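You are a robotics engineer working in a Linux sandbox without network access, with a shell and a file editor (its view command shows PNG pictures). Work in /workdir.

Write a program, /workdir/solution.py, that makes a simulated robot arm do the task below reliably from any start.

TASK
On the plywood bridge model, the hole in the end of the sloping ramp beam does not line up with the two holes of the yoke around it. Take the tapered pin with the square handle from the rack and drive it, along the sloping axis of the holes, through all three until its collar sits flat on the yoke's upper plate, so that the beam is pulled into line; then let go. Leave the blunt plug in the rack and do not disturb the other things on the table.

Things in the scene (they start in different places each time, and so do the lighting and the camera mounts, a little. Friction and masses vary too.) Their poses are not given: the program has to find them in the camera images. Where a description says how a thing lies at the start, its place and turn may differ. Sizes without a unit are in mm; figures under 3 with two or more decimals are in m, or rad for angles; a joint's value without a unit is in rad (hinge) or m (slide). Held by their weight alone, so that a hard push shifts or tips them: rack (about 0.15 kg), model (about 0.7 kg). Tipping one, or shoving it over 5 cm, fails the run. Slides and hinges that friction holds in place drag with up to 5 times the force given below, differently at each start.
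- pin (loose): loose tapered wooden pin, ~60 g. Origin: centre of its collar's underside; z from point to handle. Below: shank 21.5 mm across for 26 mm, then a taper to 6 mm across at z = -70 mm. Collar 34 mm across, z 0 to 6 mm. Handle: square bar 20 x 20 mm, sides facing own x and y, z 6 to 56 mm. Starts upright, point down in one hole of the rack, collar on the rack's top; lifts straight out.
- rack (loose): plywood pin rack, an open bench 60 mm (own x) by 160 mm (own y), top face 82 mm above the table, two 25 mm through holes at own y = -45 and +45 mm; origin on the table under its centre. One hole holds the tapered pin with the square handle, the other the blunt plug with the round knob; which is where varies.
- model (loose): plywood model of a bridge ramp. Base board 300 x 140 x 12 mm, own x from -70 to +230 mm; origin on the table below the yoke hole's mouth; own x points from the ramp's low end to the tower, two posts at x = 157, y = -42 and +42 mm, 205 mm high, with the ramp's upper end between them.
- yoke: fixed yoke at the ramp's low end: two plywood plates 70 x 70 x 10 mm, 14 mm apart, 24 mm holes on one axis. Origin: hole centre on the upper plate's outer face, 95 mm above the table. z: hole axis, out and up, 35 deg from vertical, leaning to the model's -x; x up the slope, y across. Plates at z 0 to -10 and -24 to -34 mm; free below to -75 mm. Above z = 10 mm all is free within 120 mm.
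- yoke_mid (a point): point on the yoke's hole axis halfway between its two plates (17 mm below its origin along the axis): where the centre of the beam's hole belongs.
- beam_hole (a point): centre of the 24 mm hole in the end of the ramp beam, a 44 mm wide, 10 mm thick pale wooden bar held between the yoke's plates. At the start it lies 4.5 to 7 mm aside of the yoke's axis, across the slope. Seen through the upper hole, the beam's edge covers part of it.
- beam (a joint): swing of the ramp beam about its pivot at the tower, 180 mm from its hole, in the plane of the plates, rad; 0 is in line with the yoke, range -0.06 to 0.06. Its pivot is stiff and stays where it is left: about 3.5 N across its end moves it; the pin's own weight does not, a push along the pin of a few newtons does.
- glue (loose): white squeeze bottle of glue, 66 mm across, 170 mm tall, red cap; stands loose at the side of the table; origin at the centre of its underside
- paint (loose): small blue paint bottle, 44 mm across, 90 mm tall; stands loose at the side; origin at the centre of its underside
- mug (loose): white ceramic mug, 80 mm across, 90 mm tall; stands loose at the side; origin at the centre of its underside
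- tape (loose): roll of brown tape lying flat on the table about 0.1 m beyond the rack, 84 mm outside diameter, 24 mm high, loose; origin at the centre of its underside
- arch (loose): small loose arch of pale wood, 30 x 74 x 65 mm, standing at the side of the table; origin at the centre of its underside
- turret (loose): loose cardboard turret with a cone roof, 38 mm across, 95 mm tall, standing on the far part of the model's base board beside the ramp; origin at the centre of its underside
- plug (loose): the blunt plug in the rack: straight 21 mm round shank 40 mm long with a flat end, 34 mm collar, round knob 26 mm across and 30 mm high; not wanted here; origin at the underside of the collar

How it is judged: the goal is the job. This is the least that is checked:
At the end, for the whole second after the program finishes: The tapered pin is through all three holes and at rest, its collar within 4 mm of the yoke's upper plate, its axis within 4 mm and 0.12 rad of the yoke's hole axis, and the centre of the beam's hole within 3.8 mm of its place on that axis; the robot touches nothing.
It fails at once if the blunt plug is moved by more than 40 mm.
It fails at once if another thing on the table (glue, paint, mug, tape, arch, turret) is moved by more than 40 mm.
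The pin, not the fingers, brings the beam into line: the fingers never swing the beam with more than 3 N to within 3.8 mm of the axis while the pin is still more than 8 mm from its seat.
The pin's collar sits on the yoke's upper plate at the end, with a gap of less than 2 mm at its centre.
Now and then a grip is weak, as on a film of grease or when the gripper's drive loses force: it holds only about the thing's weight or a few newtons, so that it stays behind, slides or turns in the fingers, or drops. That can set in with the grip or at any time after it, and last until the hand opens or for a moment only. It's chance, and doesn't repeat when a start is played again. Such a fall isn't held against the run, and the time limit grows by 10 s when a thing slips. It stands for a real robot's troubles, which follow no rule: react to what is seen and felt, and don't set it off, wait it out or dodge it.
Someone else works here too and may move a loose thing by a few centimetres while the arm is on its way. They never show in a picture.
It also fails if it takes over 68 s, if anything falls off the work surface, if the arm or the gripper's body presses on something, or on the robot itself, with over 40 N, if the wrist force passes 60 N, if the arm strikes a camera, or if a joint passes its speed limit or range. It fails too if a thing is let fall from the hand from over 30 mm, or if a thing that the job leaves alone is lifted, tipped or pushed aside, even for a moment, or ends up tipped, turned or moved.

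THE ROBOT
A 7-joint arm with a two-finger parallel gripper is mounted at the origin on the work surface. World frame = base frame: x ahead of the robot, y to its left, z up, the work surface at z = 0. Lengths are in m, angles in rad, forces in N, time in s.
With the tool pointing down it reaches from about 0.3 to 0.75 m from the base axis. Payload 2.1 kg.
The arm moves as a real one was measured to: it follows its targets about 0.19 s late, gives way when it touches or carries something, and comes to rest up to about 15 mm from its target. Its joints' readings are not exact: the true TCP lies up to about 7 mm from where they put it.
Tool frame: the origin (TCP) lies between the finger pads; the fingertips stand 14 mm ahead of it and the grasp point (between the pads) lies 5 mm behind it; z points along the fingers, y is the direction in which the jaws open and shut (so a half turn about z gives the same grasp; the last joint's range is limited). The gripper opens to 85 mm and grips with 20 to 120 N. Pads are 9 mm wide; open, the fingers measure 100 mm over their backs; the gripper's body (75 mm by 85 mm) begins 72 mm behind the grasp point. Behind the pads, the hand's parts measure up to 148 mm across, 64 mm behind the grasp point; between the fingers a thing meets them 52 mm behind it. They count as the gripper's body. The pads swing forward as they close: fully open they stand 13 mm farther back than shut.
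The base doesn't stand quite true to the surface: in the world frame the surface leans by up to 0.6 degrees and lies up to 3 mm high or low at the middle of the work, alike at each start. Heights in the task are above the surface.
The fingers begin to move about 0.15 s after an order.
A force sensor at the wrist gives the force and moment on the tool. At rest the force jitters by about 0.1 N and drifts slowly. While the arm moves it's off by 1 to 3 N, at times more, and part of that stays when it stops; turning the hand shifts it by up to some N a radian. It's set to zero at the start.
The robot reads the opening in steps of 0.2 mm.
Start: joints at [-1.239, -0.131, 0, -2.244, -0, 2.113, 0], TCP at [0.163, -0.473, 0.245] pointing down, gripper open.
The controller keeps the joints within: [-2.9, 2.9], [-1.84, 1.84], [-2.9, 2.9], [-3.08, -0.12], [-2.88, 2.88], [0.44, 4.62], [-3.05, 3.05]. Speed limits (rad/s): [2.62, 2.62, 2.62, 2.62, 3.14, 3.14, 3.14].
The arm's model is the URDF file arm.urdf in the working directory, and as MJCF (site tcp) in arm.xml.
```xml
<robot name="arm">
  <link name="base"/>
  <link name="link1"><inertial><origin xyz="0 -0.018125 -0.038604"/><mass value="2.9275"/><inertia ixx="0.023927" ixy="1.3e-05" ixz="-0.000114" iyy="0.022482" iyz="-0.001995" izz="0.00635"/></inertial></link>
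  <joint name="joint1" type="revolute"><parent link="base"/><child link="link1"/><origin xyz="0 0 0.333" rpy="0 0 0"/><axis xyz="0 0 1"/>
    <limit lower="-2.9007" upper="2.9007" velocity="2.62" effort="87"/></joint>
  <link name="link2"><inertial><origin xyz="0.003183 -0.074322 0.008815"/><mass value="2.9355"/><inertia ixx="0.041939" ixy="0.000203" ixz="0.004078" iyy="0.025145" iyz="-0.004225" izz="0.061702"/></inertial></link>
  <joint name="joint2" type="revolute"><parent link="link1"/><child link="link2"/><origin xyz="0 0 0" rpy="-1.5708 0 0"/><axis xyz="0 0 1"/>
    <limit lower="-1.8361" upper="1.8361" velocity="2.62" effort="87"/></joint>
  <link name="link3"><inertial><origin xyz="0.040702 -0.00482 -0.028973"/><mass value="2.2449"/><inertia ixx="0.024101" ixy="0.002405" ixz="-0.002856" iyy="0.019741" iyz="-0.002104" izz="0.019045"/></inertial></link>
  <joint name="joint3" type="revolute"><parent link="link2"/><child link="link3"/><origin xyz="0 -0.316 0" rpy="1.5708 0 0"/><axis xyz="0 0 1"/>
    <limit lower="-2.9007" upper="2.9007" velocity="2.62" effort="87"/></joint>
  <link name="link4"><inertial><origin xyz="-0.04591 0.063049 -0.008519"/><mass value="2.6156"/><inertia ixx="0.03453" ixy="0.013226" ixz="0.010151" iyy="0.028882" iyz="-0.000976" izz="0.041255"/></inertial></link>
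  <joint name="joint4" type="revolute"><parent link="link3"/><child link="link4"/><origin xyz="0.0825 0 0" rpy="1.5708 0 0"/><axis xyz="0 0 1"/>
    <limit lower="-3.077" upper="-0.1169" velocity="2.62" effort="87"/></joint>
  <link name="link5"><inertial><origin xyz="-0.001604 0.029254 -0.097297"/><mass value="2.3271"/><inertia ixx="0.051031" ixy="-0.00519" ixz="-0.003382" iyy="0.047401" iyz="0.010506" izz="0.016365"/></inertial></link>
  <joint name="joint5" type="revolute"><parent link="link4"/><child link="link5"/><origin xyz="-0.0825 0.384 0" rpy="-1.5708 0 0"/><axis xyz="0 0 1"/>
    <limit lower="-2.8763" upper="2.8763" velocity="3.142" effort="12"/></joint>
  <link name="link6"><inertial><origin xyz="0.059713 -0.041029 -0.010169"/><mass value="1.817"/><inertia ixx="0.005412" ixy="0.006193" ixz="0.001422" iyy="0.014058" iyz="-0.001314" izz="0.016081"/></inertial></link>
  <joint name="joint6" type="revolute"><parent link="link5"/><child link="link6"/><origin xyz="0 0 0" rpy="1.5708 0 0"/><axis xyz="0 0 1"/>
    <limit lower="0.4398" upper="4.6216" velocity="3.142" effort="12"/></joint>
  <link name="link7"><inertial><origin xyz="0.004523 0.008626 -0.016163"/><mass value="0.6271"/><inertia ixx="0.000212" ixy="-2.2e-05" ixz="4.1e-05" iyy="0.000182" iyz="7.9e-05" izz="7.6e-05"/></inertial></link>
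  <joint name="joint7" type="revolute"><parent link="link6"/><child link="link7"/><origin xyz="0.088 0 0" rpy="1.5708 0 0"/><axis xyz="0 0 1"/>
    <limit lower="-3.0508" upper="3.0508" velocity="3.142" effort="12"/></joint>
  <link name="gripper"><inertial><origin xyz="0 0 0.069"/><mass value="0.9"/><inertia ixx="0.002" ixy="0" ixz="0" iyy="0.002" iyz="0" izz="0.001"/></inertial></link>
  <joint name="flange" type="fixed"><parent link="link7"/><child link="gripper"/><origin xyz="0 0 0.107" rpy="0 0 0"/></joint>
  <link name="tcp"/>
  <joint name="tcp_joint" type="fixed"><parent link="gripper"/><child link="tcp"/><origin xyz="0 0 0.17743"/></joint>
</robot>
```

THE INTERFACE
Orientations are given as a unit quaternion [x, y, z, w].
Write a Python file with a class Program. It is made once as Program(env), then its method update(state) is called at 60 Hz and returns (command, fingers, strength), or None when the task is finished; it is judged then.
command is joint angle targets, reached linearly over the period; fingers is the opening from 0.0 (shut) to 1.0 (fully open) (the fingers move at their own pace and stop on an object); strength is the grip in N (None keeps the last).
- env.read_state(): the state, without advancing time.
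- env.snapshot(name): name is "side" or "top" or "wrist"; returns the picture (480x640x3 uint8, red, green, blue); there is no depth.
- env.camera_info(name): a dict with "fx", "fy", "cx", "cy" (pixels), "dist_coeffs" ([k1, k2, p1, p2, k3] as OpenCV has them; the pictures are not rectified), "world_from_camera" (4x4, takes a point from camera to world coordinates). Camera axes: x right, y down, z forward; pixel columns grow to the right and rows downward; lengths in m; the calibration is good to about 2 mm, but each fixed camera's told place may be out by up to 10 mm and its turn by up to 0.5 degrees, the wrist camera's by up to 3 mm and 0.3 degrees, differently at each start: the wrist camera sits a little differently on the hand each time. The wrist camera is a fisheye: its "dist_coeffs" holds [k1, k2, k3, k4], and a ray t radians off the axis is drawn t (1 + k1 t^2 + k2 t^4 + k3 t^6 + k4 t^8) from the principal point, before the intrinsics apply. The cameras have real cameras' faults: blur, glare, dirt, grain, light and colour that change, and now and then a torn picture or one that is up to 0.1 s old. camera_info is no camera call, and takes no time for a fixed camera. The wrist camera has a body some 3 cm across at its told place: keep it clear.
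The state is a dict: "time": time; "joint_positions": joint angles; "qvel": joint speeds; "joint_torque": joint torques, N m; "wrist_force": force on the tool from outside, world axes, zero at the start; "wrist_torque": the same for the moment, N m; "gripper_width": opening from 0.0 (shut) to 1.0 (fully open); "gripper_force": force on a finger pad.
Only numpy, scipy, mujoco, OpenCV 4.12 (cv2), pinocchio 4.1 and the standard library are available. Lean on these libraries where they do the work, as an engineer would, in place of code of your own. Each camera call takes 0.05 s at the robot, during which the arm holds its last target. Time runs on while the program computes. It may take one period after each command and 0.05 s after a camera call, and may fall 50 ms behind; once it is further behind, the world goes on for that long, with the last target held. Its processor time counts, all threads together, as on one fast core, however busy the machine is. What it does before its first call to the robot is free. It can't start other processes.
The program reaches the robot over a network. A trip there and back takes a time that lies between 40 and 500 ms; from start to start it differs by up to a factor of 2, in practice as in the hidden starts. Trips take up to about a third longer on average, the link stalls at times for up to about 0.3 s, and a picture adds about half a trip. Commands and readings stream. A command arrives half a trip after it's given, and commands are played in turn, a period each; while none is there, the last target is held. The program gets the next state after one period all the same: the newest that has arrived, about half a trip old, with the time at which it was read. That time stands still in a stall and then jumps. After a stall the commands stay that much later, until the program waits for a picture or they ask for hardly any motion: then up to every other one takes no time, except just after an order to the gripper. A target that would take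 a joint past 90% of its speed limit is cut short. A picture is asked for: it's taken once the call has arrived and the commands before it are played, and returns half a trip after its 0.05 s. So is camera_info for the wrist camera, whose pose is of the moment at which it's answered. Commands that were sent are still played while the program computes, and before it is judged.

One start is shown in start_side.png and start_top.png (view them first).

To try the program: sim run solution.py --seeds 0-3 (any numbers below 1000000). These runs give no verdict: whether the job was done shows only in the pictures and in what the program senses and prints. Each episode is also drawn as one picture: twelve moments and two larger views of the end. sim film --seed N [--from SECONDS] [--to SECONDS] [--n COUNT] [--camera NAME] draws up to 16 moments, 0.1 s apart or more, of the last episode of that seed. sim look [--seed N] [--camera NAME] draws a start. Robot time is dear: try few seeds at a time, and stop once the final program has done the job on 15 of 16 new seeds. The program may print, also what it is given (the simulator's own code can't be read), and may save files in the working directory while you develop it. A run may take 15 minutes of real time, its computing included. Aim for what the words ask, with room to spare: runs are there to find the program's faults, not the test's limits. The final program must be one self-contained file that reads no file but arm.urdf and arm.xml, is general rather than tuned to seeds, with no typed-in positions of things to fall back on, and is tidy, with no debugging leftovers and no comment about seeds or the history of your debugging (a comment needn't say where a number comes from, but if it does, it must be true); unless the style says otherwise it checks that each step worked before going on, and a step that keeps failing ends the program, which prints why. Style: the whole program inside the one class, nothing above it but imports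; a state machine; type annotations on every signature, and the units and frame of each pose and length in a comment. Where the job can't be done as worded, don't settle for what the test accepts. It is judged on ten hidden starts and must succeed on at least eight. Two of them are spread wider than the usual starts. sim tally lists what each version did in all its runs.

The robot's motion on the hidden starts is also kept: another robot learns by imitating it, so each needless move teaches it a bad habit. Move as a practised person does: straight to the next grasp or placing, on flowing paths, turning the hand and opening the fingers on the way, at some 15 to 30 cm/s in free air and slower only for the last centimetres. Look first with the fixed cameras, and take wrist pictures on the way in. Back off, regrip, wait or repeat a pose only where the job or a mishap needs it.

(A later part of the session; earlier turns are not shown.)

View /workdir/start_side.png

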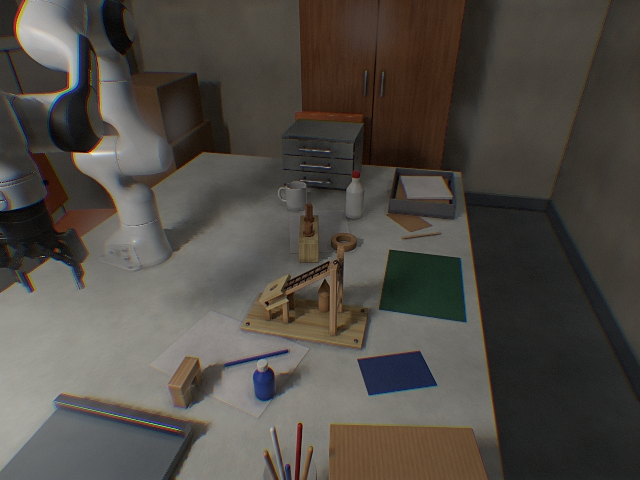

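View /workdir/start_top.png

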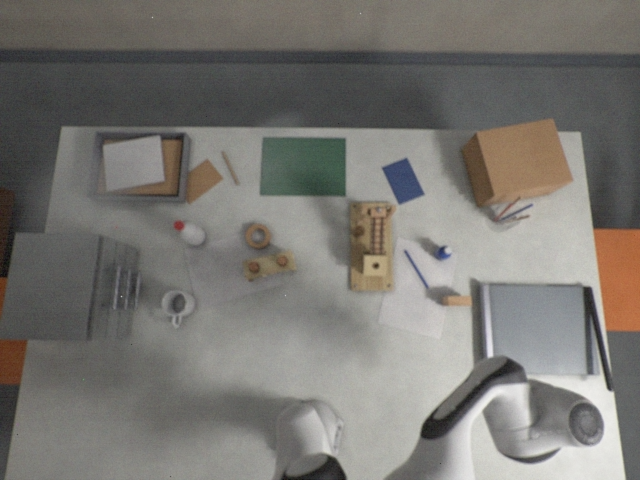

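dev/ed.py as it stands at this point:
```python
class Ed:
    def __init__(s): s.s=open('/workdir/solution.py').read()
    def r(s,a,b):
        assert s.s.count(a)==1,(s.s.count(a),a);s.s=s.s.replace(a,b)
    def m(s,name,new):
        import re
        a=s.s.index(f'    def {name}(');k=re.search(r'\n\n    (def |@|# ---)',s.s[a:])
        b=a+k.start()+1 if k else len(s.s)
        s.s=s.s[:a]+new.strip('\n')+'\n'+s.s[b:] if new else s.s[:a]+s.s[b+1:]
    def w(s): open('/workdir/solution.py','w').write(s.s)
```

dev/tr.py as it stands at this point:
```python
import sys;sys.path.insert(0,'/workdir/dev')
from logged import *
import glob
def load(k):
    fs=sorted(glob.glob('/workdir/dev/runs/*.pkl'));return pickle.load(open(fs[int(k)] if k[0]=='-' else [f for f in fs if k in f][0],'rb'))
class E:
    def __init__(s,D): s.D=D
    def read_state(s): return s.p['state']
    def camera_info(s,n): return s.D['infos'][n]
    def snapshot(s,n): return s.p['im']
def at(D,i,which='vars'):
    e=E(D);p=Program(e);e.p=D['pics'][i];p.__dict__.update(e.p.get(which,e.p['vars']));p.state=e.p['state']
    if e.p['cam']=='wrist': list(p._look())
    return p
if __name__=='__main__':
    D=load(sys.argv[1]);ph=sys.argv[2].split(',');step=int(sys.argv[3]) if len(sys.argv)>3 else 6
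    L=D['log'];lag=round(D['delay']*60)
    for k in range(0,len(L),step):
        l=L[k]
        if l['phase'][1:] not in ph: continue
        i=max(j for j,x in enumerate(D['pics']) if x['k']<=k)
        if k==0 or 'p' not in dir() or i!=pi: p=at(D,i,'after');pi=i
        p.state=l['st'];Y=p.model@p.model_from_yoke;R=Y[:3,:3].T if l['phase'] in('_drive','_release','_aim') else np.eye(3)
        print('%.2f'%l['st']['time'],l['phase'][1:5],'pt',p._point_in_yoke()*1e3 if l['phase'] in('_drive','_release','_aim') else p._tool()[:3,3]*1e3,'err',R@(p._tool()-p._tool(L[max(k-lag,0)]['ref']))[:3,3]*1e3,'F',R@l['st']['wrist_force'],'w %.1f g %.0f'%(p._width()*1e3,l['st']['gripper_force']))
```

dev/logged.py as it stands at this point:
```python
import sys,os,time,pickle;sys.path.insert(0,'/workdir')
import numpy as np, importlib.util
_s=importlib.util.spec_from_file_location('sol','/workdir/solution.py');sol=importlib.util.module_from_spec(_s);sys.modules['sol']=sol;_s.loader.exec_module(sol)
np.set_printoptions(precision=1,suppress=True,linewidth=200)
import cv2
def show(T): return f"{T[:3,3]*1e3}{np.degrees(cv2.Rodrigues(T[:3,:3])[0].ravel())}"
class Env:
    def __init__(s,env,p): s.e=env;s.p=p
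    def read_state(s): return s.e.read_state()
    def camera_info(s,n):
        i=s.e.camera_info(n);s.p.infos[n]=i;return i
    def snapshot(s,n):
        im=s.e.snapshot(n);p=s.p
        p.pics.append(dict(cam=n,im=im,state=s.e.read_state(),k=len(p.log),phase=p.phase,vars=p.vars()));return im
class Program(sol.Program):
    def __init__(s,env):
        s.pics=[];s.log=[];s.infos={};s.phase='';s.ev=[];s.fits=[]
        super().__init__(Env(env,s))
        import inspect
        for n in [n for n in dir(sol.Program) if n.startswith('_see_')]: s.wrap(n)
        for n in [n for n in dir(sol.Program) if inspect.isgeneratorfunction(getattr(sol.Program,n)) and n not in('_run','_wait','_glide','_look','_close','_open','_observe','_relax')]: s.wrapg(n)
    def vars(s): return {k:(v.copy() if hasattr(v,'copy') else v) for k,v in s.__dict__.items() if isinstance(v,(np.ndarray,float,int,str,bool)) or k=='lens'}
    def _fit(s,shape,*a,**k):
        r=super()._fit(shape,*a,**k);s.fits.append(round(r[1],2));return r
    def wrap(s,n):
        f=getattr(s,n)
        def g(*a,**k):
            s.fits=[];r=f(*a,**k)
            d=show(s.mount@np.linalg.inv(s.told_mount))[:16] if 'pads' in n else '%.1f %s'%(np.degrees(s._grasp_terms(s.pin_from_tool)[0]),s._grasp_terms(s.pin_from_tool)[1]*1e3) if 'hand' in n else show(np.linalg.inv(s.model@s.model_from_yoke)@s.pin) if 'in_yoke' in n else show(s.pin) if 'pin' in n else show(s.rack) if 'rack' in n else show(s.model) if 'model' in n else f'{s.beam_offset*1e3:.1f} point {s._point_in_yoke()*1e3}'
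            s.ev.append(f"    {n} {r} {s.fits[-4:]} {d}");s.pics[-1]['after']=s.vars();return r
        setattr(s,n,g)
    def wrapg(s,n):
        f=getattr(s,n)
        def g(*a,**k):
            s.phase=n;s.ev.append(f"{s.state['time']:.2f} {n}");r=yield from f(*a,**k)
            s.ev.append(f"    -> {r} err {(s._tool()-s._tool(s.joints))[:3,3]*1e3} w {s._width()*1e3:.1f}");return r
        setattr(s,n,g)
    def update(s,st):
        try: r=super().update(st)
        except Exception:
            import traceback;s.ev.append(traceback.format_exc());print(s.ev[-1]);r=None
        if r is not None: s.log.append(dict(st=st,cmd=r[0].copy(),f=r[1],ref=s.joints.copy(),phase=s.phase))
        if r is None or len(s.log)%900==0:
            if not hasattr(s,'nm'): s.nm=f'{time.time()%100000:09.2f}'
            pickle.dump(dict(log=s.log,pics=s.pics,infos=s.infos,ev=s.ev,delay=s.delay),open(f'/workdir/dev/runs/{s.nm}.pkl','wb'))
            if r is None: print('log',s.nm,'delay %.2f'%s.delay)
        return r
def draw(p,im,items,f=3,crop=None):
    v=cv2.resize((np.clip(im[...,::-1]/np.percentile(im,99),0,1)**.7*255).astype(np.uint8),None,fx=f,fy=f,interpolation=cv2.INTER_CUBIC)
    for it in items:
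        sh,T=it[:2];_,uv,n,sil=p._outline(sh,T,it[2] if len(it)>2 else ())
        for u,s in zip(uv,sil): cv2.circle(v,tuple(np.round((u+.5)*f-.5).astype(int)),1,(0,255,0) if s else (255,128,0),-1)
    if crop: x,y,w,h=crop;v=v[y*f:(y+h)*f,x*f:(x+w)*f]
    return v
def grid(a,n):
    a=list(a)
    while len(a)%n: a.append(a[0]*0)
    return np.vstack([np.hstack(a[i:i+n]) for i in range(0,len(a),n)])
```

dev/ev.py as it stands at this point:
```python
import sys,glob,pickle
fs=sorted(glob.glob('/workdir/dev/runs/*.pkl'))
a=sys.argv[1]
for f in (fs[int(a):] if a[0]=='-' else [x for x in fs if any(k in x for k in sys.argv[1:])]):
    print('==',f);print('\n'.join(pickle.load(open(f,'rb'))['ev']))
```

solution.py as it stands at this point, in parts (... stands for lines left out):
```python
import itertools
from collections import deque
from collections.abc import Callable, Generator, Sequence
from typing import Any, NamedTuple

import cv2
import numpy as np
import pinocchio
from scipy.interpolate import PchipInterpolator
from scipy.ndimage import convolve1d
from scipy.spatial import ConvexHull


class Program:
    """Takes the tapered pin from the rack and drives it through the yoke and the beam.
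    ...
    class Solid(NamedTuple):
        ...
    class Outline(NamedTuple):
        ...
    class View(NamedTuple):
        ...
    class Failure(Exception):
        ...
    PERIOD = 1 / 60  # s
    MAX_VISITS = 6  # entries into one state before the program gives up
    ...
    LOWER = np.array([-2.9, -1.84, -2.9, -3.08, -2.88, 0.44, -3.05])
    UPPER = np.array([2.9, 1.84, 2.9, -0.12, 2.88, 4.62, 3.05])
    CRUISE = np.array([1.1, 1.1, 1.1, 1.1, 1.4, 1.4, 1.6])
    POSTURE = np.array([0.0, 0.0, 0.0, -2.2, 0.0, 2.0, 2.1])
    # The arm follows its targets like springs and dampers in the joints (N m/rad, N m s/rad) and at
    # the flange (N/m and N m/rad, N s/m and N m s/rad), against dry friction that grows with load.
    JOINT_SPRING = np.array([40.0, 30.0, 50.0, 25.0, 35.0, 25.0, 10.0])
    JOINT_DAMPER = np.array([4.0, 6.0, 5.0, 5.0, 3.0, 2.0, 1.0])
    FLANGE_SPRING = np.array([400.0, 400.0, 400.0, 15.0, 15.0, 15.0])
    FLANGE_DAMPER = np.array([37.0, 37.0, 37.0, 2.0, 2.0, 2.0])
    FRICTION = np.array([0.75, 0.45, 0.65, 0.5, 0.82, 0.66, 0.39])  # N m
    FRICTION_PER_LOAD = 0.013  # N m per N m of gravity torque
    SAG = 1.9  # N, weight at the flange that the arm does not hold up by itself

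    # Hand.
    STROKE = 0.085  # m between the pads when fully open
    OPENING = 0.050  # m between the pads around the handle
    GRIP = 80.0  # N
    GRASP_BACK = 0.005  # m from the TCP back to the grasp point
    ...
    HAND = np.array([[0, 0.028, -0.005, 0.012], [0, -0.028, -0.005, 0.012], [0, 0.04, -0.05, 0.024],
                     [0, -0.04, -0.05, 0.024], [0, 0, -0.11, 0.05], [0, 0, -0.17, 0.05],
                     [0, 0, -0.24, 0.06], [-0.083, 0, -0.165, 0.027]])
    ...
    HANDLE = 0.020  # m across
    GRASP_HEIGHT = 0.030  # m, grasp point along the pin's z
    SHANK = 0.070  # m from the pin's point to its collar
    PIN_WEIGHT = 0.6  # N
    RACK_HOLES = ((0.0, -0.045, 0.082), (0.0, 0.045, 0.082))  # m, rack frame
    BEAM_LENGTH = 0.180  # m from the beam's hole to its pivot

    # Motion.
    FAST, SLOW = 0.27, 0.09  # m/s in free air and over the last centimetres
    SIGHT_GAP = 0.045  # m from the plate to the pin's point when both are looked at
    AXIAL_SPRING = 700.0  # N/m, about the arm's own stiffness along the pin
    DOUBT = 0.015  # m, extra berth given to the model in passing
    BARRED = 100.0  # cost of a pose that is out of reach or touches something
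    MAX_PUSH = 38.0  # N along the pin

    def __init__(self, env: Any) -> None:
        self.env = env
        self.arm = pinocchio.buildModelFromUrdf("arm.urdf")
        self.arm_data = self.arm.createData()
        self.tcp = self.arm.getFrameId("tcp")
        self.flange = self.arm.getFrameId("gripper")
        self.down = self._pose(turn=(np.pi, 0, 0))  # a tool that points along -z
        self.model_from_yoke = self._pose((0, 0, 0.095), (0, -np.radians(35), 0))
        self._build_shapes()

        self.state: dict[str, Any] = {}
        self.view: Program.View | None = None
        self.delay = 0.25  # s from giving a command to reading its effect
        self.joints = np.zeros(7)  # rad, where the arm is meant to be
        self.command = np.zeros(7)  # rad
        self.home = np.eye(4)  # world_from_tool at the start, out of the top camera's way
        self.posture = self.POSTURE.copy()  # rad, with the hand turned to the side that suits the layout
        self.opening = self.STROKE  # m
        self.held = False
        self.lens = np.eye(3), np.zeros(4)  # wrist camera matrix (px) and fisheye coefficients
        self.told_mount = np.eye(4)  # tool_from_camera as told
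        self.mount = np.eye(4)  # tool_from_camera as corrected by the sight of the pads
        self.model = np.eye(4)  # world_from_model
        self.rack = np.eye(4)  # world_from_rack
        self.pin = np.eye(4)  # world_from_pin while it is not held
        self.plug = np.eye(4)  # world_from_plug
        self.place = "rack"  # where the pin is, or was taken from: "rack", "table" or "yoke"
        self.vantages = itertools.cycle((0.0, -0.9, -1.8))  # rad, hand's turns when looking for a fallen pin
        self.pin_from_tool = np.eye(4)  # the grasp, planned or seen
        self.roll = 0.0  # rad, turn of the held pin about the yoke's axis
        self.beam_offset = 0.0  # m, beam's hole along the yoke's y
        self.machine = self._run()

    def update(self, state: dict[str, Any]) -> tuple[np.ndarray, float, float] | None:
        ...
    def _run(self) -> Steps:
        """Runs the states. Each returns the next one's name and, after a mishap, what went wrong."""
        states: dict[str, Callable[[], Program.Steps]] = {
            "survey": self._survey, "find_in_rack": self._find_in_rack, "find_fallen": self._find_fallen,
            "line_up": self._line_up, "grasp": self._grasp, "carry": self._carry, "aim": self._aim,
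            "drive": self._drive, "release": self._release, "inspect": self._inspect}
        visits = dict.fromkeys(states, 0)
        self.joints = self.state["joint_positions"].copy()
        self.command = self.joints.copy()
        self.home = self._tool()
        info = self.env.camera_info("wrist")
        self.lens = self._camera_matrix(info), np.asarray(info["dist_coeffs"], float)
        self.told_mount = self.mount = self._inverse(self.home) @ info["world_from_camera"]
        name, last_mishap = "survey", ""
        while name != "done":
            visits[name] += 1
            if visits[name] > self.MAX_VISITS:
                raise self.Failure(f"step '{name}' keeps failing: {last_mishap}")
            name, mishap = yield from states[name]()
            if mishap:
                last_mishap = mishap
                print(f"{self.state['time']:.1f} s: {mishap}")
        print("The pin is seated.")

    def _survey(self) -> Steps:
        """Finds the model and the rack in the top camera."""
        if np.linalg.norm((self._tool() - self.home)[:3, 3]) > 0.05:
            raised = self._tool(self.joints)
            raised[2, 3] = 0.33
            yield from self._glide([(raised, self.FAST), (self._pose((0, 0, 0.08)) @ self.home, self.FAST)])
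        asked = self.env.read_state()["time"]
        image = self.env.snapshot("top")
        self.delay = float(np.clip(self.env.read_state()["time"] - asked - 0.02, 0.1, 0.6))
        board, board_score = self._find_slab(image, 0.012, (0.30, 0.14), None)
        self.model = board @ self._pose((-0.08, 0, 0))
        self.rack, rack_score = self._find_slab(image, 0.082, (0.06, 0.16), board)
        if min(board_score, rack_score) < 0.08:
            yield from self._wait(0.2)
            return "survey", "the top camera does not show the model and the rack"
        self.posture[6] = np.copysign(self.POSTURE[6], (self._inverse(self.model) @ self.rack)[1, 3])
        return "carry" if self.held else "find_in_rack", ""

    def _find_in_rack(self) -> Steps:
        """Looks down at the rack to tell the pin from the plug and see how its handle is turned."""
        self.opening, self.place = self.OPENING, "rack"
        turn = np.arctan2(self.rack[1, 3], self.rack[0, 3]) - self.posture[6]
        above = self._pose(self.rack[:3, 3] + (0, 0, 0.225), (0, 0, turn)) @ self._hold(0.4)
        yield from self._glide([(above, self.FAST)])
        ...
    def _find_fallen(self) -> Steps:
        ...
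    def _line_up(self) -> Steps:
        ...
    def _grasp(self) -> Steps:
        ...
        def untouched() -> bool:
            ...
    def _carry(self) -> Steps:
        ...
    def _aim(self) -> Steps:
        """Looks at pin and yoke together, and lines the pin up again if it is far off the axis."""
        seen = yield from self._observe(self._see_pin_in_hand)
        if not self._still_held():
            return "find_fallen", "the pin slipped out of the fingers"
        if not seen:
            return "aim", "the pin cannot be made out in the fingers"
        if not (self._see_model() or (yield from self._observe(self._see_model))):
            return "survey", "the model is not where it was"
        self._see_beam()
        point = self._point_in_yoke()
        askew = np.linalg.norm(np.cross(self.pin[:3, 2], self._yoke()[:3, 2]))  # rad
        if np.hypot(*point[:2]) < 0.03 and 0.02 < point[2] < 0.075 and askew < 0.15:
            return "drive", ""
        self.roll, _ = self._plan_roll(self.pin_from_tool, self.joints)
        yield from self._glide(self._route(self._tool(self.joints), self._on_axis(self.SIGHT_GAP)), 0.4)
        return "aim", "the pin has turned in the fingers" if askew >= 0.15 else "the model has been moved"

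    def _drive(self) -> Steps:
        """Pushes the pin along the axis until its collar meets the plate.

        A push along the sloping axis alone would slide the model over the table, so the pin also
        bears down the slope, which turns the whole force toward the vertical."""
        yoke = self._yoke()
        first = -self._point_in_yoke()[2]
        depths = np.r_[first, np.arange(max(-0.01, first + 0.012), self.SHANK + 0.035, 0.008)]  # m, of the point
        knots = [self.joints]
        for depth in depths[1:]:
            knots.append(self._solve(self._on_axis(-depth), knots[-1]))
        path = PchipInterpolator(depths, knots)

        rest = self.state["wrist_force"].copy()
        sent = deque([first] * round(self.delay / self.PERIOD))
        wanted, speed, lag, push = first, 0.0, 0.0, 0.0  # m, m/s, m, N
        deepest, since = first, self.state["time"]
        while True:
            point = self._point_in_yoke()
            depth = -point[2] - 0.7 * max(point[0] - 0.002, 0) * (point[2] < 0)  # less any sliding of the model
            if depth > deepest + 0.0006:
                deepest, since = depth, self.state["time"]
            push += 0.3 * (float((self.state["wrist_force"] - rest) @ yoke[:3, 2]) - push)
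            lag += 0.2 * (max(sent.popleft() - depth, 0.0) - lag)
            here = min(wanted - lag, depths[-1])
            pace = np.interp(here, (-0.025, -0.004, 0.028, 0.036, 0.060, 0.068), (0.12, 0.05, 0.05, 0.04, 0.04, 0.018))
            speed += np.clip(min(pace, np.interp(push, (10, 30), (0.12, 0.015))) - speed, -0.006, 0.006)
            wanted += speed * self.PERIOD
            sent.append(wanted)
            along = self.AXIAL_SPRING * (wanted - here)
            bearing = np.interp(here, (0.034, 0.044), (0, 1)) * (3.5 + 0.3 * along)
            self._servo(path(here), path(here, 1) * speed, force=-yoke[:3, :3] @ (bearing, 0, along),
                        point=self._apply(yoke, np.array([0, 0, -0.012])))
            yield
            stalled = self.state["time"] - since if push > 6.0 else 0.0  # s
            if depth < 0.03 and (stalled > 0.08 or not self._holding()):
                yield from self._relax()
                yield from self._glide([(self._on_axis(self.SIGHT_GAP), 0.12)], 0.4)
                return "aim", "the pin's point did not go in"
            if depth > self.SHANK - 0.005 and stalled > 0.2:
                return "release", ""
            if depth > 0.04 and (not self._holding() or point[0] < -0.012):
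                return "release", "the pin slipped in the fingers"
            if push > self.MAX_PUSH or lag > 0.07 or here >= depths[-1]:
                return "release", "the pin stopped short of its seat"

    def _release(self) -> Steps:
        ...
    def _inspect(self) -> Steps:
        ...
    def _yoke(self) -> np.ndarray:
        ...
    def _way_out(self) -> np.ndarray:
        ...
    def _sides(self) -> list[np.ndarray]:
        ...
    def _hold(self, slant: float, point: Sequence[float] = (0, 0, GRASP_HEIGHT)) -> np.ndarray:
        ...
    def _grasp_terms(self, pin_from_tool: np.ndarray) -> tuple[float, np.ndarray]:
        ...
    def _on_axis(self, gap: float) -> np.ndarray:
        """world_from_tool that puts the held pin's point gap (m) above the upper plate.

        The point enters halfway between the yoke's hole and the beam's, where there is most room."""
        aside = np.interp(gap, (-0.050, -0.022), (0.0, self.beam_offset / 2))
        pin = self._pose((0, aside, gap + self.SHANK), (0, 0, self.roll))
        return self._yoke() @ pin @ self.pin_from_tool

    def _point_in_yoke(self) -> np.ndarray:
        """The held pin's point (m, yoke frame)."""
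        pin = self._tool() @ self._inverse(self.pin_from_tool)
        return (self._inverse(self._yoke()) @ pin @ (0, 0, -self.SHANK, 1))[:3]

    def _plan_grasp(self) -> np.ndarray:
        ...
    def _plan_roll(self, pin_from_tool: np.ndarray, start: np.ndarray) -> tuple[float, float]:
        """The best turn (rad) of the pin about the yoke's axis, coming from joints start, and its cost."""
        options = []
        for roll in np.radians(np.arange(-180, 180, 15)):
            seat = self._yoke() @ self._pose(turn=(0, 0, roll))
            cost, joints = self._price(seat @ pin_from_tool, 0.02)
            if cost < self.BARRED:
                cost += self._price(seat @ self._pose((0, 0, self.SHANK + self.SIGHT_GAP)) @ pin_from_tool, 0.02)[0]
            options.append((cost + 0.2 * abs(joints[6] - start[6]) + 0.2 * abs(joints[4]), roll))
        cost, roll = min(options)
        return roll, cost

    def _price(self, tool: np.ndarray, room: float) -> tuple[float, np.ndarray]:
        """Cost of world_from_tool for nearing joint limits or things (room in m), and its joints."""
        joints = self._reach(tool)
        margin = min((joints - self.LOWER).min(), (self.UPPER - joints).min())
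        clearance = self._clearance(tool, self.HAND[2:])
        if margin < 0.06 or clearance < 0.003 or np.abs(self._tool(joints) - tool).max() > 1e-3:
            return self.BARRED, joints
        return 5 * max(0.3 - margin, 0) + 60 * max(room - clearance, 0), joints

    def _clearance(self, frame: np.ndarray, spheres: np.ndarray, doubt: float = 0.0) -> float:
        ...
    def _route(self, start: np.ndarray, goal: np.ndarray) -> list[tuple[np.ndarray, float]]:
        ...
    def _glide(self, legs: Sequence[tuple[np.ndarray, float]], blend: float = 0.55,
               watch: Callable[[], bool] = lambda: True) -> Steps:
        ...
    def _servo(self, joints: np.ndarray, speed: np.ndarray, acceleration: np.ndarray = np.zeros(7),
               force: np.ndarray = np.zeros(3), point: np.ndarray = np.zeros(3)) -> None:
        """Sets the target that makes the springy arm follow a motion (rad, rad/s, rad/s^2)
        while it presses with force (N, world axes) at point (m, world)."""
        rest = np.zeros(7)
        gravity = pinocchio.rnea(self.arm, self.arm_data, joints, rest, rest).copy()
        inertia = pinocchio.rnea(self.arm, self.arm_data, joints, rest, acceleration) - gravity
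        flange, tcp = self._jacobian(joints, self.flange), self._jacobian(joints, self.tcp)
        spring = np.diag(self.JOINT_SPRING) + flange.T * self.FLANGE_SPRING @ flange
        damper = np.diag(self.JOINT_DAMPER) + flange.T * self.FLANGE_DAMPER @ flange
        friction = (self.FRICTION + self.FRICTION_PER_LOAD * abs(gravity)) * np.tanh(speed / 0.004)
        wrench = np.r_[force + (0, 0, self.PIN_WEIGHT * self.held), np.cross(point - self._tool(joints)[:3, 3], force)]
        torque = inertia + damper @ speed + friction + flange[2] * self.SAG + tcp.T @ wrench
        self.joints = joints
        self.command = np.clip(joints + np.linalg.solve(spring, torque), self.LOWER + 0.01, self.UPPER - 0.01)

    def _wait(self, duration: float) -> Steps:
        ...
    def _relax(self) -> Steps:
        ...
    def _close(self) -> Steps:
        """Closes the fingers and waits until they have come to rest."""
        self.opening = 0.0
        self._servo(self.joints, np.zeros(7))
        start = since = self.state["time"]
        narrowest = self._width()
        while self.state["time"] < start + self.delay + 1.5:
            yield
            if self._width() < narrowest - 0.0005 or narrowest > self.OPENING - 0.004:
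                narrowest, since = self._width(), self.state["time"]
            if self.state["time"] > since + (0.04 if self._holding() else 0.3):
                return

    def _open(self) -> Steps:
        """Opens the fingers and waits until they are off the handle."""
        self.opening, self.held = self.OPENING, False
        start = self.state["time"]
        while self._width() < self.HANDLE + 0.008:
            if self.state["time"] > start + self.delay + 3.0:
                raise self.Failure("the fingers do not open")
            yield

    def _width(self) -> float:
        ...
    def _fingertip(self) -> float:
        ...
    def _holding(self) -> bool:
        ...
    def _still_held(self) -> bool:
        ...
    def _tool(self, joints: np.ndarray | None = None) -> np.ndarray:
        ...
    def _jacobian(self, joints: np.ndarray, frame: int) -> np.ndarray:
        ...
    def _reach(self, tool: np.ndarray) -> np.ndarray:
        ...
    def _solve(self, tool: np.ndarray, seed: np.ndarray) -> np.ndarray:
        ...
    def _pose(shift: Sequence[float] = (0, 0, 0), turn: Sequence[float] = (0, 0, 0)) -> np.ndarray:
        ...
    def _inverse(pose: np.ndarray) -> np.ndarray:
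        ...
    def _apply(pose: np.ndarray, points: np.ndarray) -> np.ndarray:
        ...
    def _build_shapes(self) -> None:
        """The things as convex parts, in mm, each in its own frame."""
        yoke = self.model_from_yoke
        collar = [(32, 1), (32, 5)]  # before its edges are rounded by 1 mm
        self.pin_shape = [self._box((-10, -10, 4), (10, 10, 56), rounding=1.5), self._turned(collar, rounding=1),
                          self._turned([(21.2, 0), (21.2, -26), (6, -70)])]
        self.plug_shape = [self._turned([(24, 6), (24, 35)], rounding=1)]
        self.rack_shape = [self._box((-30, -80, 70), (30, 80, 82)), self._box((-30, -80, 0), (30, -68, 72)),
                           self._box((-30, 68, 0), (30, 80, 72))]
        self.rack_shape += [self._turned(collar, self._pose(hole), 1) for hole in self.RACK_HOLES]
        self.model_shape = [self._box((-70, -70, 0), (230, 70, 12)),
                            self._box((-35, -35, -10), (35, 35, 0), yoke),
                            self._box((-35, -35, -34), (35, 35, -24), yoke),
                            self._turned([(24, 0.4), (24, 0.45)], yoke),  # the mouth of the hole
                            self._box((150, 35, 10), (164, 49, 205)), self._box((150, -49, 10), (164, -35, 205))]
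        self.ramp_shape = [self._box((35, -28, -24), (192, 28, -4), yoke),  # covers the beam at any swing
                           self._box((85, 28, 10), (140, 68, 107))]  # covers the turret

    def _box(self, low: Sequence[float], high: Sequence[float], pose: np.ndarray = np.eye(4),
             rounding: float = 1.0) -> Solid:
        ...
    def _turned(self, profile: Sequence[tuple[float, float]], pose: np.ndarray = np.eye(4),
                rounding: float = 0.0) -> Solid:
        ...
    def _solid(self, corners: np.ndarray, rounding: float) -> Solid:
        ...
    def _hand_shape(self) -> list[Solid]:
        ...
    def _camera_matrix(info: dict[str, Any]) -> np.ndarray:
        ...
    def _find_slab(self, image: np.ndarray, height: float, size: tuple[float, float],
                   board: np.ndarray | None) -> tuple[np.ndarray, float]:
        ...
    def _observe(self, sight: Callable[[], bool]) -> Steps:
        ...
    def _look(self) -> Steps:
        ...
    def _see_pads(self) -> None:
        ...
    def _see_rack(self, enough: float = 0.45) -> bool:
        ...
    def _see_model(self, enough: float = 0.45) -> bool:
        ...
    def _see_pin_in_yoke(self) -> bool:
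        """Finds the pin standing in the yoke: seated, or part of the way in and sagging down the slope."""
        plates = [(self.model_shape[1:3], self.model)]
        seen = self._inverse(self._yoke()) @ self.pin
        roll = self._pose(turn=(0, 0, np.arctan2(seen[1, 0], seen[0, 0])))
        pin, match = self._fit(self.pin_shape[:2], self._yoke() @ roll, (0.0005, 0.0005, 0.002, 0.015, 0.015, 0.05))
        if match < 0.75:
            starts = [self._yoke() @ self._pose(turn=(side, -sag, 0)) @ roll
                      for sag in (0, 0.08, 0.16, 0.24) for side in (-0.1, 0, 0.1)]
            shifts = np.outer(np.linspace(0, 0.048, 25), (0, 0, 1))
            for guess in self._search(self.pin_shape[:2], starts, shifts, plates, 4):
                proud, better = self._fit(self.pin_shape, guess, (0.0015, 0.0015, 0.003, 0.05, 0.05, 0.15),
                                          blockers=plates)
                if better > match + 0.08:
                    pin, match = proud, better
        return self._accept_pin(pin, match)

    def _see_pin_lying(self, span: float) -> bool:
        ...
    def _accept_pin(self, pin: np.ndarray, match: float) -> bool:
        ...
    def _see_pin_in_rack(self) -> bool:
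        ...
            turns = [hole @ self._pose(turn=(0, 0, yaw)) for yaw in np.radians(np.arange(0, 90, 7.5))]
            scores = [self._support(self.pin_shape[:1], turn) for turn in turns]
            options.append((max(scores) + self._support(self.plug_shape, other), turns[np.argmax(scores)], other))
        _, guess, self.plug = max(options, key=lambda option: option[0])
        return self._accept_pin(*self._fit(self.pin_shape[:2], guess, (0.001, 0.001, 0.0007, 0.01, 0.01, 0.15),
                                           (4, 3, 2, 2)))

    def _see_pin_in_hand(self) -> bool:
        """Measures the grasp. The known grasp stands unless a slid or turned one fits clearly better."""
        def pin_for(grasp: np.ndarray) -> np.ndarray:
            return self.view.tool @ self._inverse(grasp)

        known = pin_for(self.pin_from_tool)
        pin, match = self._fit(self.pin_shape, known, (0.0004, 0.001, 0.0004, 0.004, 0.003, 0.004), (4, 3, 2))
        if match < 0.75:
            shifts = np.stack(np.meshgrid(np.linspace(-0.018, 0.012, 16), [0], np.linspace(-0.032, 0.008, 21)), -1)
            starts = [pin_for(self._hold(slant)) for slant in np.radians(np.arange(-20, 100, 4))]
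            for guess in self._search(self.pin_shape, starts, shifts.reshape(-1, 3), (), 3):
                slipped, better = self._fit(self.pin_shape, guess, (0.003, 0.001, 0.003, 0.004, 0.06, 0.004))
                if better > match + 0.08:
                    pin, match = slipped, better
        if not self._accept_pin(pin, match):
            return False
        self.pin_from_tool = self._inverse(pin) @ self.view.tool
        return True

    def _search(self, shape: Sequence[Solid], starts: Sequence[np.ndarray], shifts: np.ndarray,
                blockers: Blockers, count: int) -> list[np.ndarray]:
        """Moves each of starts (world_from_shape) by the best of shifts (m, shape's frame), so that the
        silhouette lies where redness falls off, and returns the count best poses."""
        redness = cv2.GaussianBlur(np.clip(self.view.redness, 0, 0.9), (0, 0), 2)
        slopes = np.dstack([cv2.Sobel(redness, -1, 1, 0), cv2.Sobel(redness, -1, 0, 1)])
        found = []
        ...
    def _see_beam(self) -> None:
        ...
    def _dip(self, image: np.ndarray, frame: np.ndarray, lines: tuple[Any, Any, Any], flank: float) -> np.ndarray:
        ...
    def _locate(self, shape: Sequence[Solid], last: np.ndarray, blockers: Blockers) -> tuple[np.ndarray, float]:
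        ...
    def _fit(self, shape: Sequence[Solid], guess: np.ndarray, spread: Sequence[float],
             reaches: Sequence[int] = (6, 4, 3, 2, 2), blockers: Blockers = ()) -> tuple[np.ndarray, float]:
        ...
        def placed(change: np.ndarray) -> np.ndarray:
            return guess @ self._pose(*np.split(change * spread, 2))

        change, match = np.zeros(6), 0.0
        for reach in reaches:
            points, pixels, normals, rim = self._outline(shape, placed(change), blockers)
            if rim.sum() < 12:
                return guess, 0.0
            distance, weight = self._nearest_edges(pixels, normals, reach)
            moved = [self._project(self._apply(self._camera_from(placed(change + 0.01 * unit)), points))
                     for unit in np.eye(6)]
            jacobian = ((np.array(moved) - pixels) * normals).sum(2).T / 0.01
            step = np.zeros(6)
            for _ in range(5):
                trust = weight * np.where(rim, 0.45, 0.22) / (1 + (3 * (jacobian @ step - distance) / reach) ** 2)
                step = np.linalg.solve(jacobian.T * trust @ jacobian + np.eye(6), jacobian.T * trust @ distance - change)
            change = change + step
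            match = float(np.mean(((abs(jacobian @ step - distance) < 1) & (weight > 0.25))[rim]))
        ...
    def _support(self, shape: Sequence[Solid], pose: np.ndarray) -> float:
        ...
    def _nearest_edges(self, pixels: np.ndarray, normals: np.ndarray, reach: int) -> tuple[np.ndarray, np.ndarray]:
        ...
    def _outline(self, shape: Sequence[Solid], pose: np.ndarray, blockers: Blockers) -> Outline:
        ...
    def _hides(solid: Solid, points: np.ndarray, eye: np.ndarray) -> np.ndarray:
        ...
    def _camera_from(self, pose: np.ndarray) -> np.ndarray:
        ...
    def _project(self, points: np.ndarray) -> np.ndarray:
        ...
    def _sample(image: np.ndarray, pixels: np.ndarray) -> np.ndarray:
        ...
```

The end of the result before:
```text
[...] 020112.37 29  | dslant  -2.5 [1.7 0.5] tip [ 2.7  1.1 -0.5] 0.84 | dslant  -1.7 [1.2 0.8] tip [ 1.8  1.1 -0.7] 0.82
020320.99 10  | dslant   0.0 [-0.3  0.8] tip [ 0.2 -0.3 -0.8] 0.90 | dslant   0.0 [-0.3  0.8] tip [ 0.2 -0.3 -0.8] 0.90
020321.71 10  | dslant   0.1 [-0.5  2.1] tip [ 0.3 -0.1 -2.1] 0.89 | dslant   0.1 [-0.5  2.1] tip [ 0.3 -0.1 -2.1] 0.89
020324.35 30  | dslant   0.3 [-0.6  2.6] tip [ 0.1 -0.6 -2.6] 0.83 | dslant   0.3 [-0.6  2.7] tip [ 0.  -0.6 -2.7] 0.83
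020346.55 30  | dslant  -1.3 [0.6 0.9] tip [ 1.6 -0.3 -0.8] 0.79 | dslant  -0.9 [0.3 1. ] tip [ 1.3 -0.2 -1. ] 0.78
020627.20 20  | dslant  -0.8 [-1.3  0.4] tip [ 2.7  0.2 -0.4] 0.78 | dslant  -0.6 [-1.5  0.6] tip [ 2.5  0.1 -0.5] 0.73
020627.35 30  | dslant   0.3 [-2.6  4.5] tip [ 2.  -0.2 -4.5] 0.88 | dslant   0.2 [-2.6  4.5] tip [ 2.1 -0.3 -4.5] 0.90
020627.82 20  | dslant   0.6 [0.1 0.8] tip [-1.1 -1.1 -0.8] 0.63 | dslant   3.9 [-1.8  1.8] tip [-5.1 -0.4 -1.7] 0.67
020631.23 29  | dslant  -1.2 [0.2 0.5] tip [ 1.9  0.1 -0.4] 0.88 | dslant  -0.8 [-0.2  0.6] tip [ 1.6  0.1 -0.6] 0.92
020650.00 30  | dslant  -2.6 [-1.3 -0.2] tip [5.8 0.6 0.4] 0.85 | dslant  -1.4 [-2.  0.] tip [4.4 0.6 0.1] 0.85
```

```bash
cd /workdir; python - <<'E'
import sys;sys.path.insert(0,'dev')
from ed import Ed
e=Ed()
e.r('''    FRICTION = np.array([0.75, 0.45, 0.65, 0.5, 0.82, 0.66, 0.39])  # N m
    FRICTION_PER_LOAD = 0.013  # N m per N m of gravity torque
''','''    FRICTION = np.array([0.67, 0.29, 0.62, 0.83, 0.83, 0.52, 0.385])  # N m
    FRICTION_PER_LOAD = np.array([0.0, 0.02, 0.0, 0.002, 0.0, 0.025, 0.0])  # N m per N m of gravity torque
    VISCOSITY = np.array([0.39, 0.34, 0.3, 0.08, 0.24, 0.12, 0.06])  # N m s/rad
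    ROTOR = np.array([0.23, 0.24, 0.15, 0.13, 0.09, 0.03, 0.05])  # kg m^2, inertia that arm.urdf leaves out
''')
e.r("damper = np.diag(self.JOINT_DAMPER) +","damper = np.diag(self.JOINT_DAMPER + self.VISCOSITY) +")
e.r("joints, rest, acceleration) - gravity","joints, rest, acceleration) - gravity + self.ROTOR * acceleration")
e.m('_drive','''
    def _drive(self) -> Steps:
        """Brings the point into the hole and pushes the pin on until its collar meets the plate.

        A push along the sloping axis alone would slide the model over the table, so the pin also
        bears down the slope, which turns the whole force toward the vertical."""
        yoke = self._yoke()
        rest = self.state["wrist_force"].copy()
        wanted = deepest = -self._point_in_yoke()[2]  # m, depth of the point below the plate's face
        path = self._axis_path(wanted)
        speed, push, since = 0.0, 0.0, self.state["time"]  # m/s and N along the axis, s
        while True:
            point = self._point_in_yoke()
            depth = -point[2] - 0.7 * max(point[0] - 0.002, 0) * (point[2] < 0)  # less any sliding of the model
            if depth > deepest + 0.0006:
                deepest, since = depth, self.state["time"]
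            push += 0.35 * (float((self.state["wrist_force"] - rest) @ yoke[:3, 2]) - push)
            if depth < 0.024 and (push > 4.5 and depth > -0.008 or push > 8.0 or not self._holding()):
                yield from self._relax()
                yield from self._glide([(self._on_axis(self.SIGHT_GAP), 0.12)], 0.35)
                return "aim", "the pin's point did not go in"
            if depth > self.SHANK - 0.005 and push > 5.0 and self.state["time"] > since + 0.15:
                return "release", ""
            if depth > 0.04 and (not self._holding() or point[0] < -0.014):
                return "release", "the pin slipped in the fingers"
            if push > self.MAX_PUSH or wanted > self.SHANK + 0.08:
                return "release", "the pin stopped short of its seat"

            # The arm's spring would push askew, so its stretch is swapped for a force along the axis.
            along = max(push - 2.0, 0.0)  # N
            here = min(wanted - along / self.AXIAL_SPRING, path.x[-1])
            pace = min(np.interp(here, *self.PACE), np.interp(push, (10, 30), (0.1, 0.015)))
            gain = float(np.clip((pace - speed) / 0.08, -0.4, 0.4))  # m/s^2
            speed += gain * self.PERIOD
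            wanted += speed * self.PERIOD
            bearing = np.interp(here, (0.034, 0.044), (0, 3.5)) + 0.3 * along * (depth > 0.024)  # N
            self._servo(path(here), path(here, 1) * speed, path(here, 2) * speed ** 2 + path(here, 1) * gain,
                        -yoke[:3, :3] @ (bearing, 0, along), self._apply(yoke, np.array([0, 0, -0.012])))
            yield
''')
e.r('''    def _point_in_yoke(self)''','''    def _axis_path(self, first: float) -> CubicSpline:
        """Joints (rad) over the point's depth (m), easing from the present pose at depth first onto the axis."""
        depths = np.arange(first, max(first, self.SHANK) + 0.035, 0.004)
        knots = np.array([self._reach(self._on_axis(-depth)) for depth in depths])
        eased = np.clip((depths - first) / max(-0.008 - first, 0.016), 0, 1)
        return CubicSpline(depths, knots + np.outer(0.5 + 0.5 * np.cos(np.pi * eased), self.joints - knots[0]))

    def _point_in_yoke(self)''')
e.r("import PchipInterpolator","import CubicSpline")
e.r("    AXIAL_SPRING =","""    # Speed along the axis (m/s) over the depth of the pin's point (m): slow at the mouth and at the seat.
    PACE = ((-0.022, -0.004, 0.014, 0.022, 0.038, 0.060, 0.067), (0.08, 0.04, 0.04, 0.055, 0.04, 0.04, 0.016))
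    AXIAL_SPRING =""")
e.r("from collections import deque\n","")
e.r("        self.delay = 0.25  # s from giving a command to reading its effect\n","")
e.r('''        asked = self.env.read_state()["time"]
''','')
e.r('''        self.delay = float(np.clip(self.env.read_state()["time"] - asked - 0.02, 0.1, 0.6))
''','')
e.r("start + self.delay + 1.5","start + 2.5");e.r("start + self.delay + 3.0","start + 4.0")
e.r("if np.hypot(*point[:2]) < 0.03 and 0.02 < point[2] < 0.075 and askew < 0.15:","if np.hypot(*point[:2]) < point[2] - 0.01 < 0.07 and point[2] > 0.024 and askew < 0.15:")
e.r("cost + 0.2 * abs(joints[6] - start[6]) + 0.2 * abs(joints[4])","cost + 0.4 * abs(joints[6] - start[6]) + 0.2 * abs(joints[4])")
e.r("5 * max(0.3 - margin, 0)","6 * max(0.22 - margin, 0)")
e.r("match = float(np.mean(((abs(jacobian @ step - distance) < 1) & (weight > 0.25))[rim]))","match = float(np.mean((weight * (abs(jacobian @ step - distance) < 1))[rim]))")
e.r("[(21.2, 0), (21.2, -26), (6, -70)]","[(21, 0), (21, -26), (5.8, -70), (3.5, -72)]")
e.r("collar = [(32, 1), (32, 5)]  # before its edges are rounded by 1 mm","collar = [(31.7, 1), (31.7, 5)]  # before its edges are rounded by 1 mm")
e.r('''"""The things as convex parts, in mm, each in its own frame."""''','''"""The things as convex parts, in mm, each in its own frame. Round parts are a little slim, as pictures show them."""''')
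e.m('_see_pin_in_hand','''
    def _see_pin_in_hand(self) -> bool:
        """Measures the grasp. The known grasp stands unless a slid or turned one fits clearly better."""
        def pin_for(grasp: np.ndarray) -> np.ndarray:
            return self.view.tool @ self._inverse(grasp)

        known = pin_for(self.pin_from_tool)
        pin, match = self._fit(self.pin_shape, known, (0.0006, 0.001, 0.002, 0.004, 0.004, 0.004), (8, 6, 4, 3, 2))
        shifts = np.stack(np.meshgrid(np.linspace(-0.018, 0.012, 16), [0], np.linspace(-0.032, 0.008, 21)), -1)
        starts = [pin_for(self._hold(slant)) for slant in np.radians(np.arange(-20, 100, 5))]
        if match < 0.8:
            guesses = self._search(self.pin_shape, starts, shifts.reshape(-1, 3), (), 3)
            slipped, better = max((self._fit(self.pin_shape, guess, (0.005, 0.001, 0.005, 0.004, 0.08, 0.004))
                                   for guess in [known, *guesses]), key=lambda fit: fit[1])
            if better > match + 0.12:
                pin, match = slipped, better
        if not self._accept_pin(pin, match):
            return False
        self.pin_from_tool = self._inverse(pin) @ self.view.tool
        return True
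''')
e.r("shifts = np.outer(np.linspace(0, 0.048, 25), (0, 0, 1))","shifts = np.outer(np.linspace(0.004, 0.048, 23), (0, 0, 1))")
e.r('''                if better > match + 0.08:
                    pin, match = proud, better''','''                if better > match + 0.08 and (self._inverse(self._yoke()) @ proud)[2, 3] > 0.003:
                    pin, match = proud, better''')
e.w()
s=open('dev/logged.py').read()
s=s.replace("delay=s.delay)","delay=s.delay)").replace("s.pics=[];","s.delay=.25;s.pics=[];").replace("im=s.e.snapshot(n);p=s.p","t=s.e.read_state()['time'];im=s.e.snapshot(n);p=s.p\n        if not p.pics: p.delay=s.e.read_state()['time']-t-.02").replace("s.fits[-4:]","s.fits[-5:]")
open('dev/logged.py','w').write(s)
E
cat > dev/replay.py <<'E'
import sys;sys.path.insert(0,'/workdir/dev')
from tr import *
fs=sorted(glob.glob('dev/runs/*.pkl'));fs=fs[int(sys.argv[1]):]
for f in fs:
    D=pickle.load(open(f,'rb'));print('==',f[-13:-4])
    for i,x in enumerate(D['pics'][:5]):
        if x['cam']!='wrist': continue
        p=at(D,i);ph=x['phase'];t=time.process_time()
        if ph=='_find_in_rack': p._see_rack();p._see_model(.55);p._see_pin_in_rack()
        if ph=='_line_up' and p.place=='rack': p._see_rack();p._see_pin_in_rack()
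        if ph=='_aim': s,c=p._grasp_terms(p.pin_from_tool);p._see_pin_in_hand();p.ev[-1]+=f' was {np.degrees(s):.1f} {c*1e3}';p._see_model()
        if ph=='_inspect': p._see_model();p._see_pin_in_yoke()
        print(' ',ph[1:5],'%.2f'%(time.process_time()-t),' | '.join(v.strip()[5:] if ('pin' in v and 'rack' not in v) else v.strip()[5:].split(']')[0]+']' for v in p.ev if 'pads' not in v))
E
OMP_NUM_THREADS=1 python dev/replay.py 0
```

```text
== 020112.37
  find 0.15 rack True [0.78, 0.77] | model True [0.82, 0.68] | pin_in_rack True [0.93]
  line 0.07 rack True [0.75, 0.75] | pin_in_rack True [0.68]
  aim 0.08 pin_in_hand True [0.81] 29.4 [-0.4 -0.  31.6] was 29.5 [-0.4  0.  30.5] | model True [0.81, 0.81]
  aim 0.15 pin_in_hand True [0.61, 0.66, 0.54, 0.54, 0.67] 28.0 [-0.7 -0.  32. ] was 28.0 [-0.8 -0.  32.4] | model True [0.75, 0.74]
== 020320.99
  find 0.15 rack True [0.82, 0.34] | model True [0.71, 0.35] | pin_in_rack True [0.77]
  line 0.07 rack True [0.81, 0.81] | pin_in_rack True [0.87]
  aim 0.09 pin_in_hand True [0.85] 9.6 [-0.1  0.  31.1] was 9.6 [-0.2  0.  30.6] | model True [0.59, 0.58]
  insp 0.11 model True [0.63, 0.64] | pin_in_yoke True [0.73, 0.68, 0.6, 0.46, 0.66] [-0.8 -0.5 -2.3][  0.7  -1.2 -43.6]
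== 020321.71
  find 0.08 rack True [0.82, 0.37] | model False [] | pin_in_rack True [0.96]
  line 0.07 rack True [0.81, 0.81] | pin_in_rack True [0.84]
  aim 0.09 pin_in_hand True [0.84] 9.7 [ 0.   0.  32.1] was 9.6 [-0.1  0.  30.7] | model True [0.81, 0.81]
  insp 0.11 model True [0.76, 0.76] | pin_in_yoke True [0.68, 0.69, 0.74, 0.6, 0.69] [-0.5 -0.4 -0.6][  0.3  -0.3 -44.7]
== 020324.35
  find 0.15 rack True [0.8, 0.28] | model False [0.48, 0.31] | pin_in_rack True [0.86]
  line 0.07 rack True [0.73, 0.73] | pin_in_rack True [0.81]
  aim 0.08 pin_in_hand True [0.83] 29.5 [-0.   0.  32.6] was 29.5 [-0.2  0.  30.3] | model True [0.73, 0.3]
  aim 0.15 pin_in_hand True [0.75, 0.81, 0.81, 0.79, 0.87] 30.6 [-2.6  0.  34.1] was 30.6 [-2.9  0.  34.2] | model True [0.88, 0.88]
== 020346.55
  find 0.16 rack True [0.74, 0.35] | model True [0.77, 0.42] | pin_in_rack True [0.75]
  line 0.08 rack True [0.76, 0.76] | pin_in_rack True [0.66]
  aim 0.16 pin_in_hand True [0.75, 0.79, 0.8, 0.8, 0.74] 29.6 [-0.2  0.  31.7] was 29.8 [-0.   0.  30.7] | model True [0.84, 0.41]
  insp 0.10 model True [0.86, 0.86] | pin_in_yoke True [0.7, 0.71, 0.76, 0.74, 0.66] [-0.2 -0.7  1.2][   0.6    0.  -179.5]
== 020627.20
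  find 0.16 rack True [0.66, 0.66] | model True [0.71, 0.44] | pin_in_rack True [0.57]
  line 0.07 rack True [0.7, 0.69] | pin_in_rack True [0.67]
  aim 0.15 pin_in_hand True [0.61, 0.61, 0.53, 0.39, 0.3] 20.0 [-0.1 -0.  31. ] was 20.1 [ 0.3  0.  31.3] | model True [0.73, 0.22]
  insp 0.11 model True [0.74, 0.74] | pin_in_yoke True [0.67, 0.64, 0.64, 0.56, 0.48] [ 0.  -0.5 -0. ][ -0.6  -0.3 176.2]
== 020627.35
  find 0.17 rack True [0.79, 0.17] | model True [0.7, 0.27] | pin_in_rack True [0.76]
  line 0.08 rack True [0.78, 0.78] | pin_in_rack True [0.88]
  aim 0.16 pin_in_hand True [0.8, 0.87, 0.54, 0.87, 0.72] 29.6 [-0.8 -0.  33.4] was 29.7 [-0.7  0.  30.9] | model True [0.73, 0.3]
  insp 0.11 model True [0.71, 0.71] | pin_in_yoke True [0.66, 0.64, 0.67, 0.75, 0.7] [-0.4 -0.8  0.5][ -0.6  -0.3 164.4]
== 020627.82
  find 0.15 rack True [0.78, 0.59] | model True [0.83, 0.33] | pin_in_rack True [0.88]
  line 0.07 rack True [0.83, 0.83] | pin_in_rack True [0.8]
  aim 0.15 pin_in_hand True [0.61, 0.62, 0.59, 0.56, 0.3] 20.0 [ 0.6  0.  31.6] was 19.9 [ 0.3  0.  30.8] | model True [0.75, 0.75]
  insp 0.10 model True [0.77, 0.77] | pin_in_yoke True [0.66, 0.65, 0.69, 0.64, 0.68] [-0.1 -0.8  0.4][ -0.2  -0.8 179.4]
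== 020631.23
  find 0.14 rack True [0.82, 0.36] | model True [0.83, 0.81] | pin_in_rack True [0.92]
  line 0.07 rack True [0.71, 0.71] | pin_in_rack True [0.86]
  aim 0.10 pin_in_hand True [0.86] 29.4 [-1.2 -0.  31. ] was 29.5 [-0.9  0.  30.6] | model True [0.83, 0.38]
  aim 0.10 pin_in_hand True [0.84] 29.3 [-1.4  0.  30.9] was 29.4 [-1.1 -0.  30.7] | model True [0.86, 0.29]
== 020650.00
  find 0.14 rack True [0.81, 0.81] | model True [0.85, 0.84] | pin_in_rack True [0.78]
  line 0.07 rack True [0.73, 0.73] | pin_in_rack True [0.72]
  aim 0.15 pin_in_hand True [0.58, 0.8, 0.77, 0.81, 0.49] 27.2 [-2.4 -0.  31. ] was 29.6 [-0.8  0.  31. ] | model True [0.75, 0.75]
  insp 0.10 model True [0.76, 0.82] | pin_in_yoke True [0.44, 0.61, 0.66, 0.62, 0.59] [ 0.6 -1.9  4.2][ -2.4   0.8 175.1]
```

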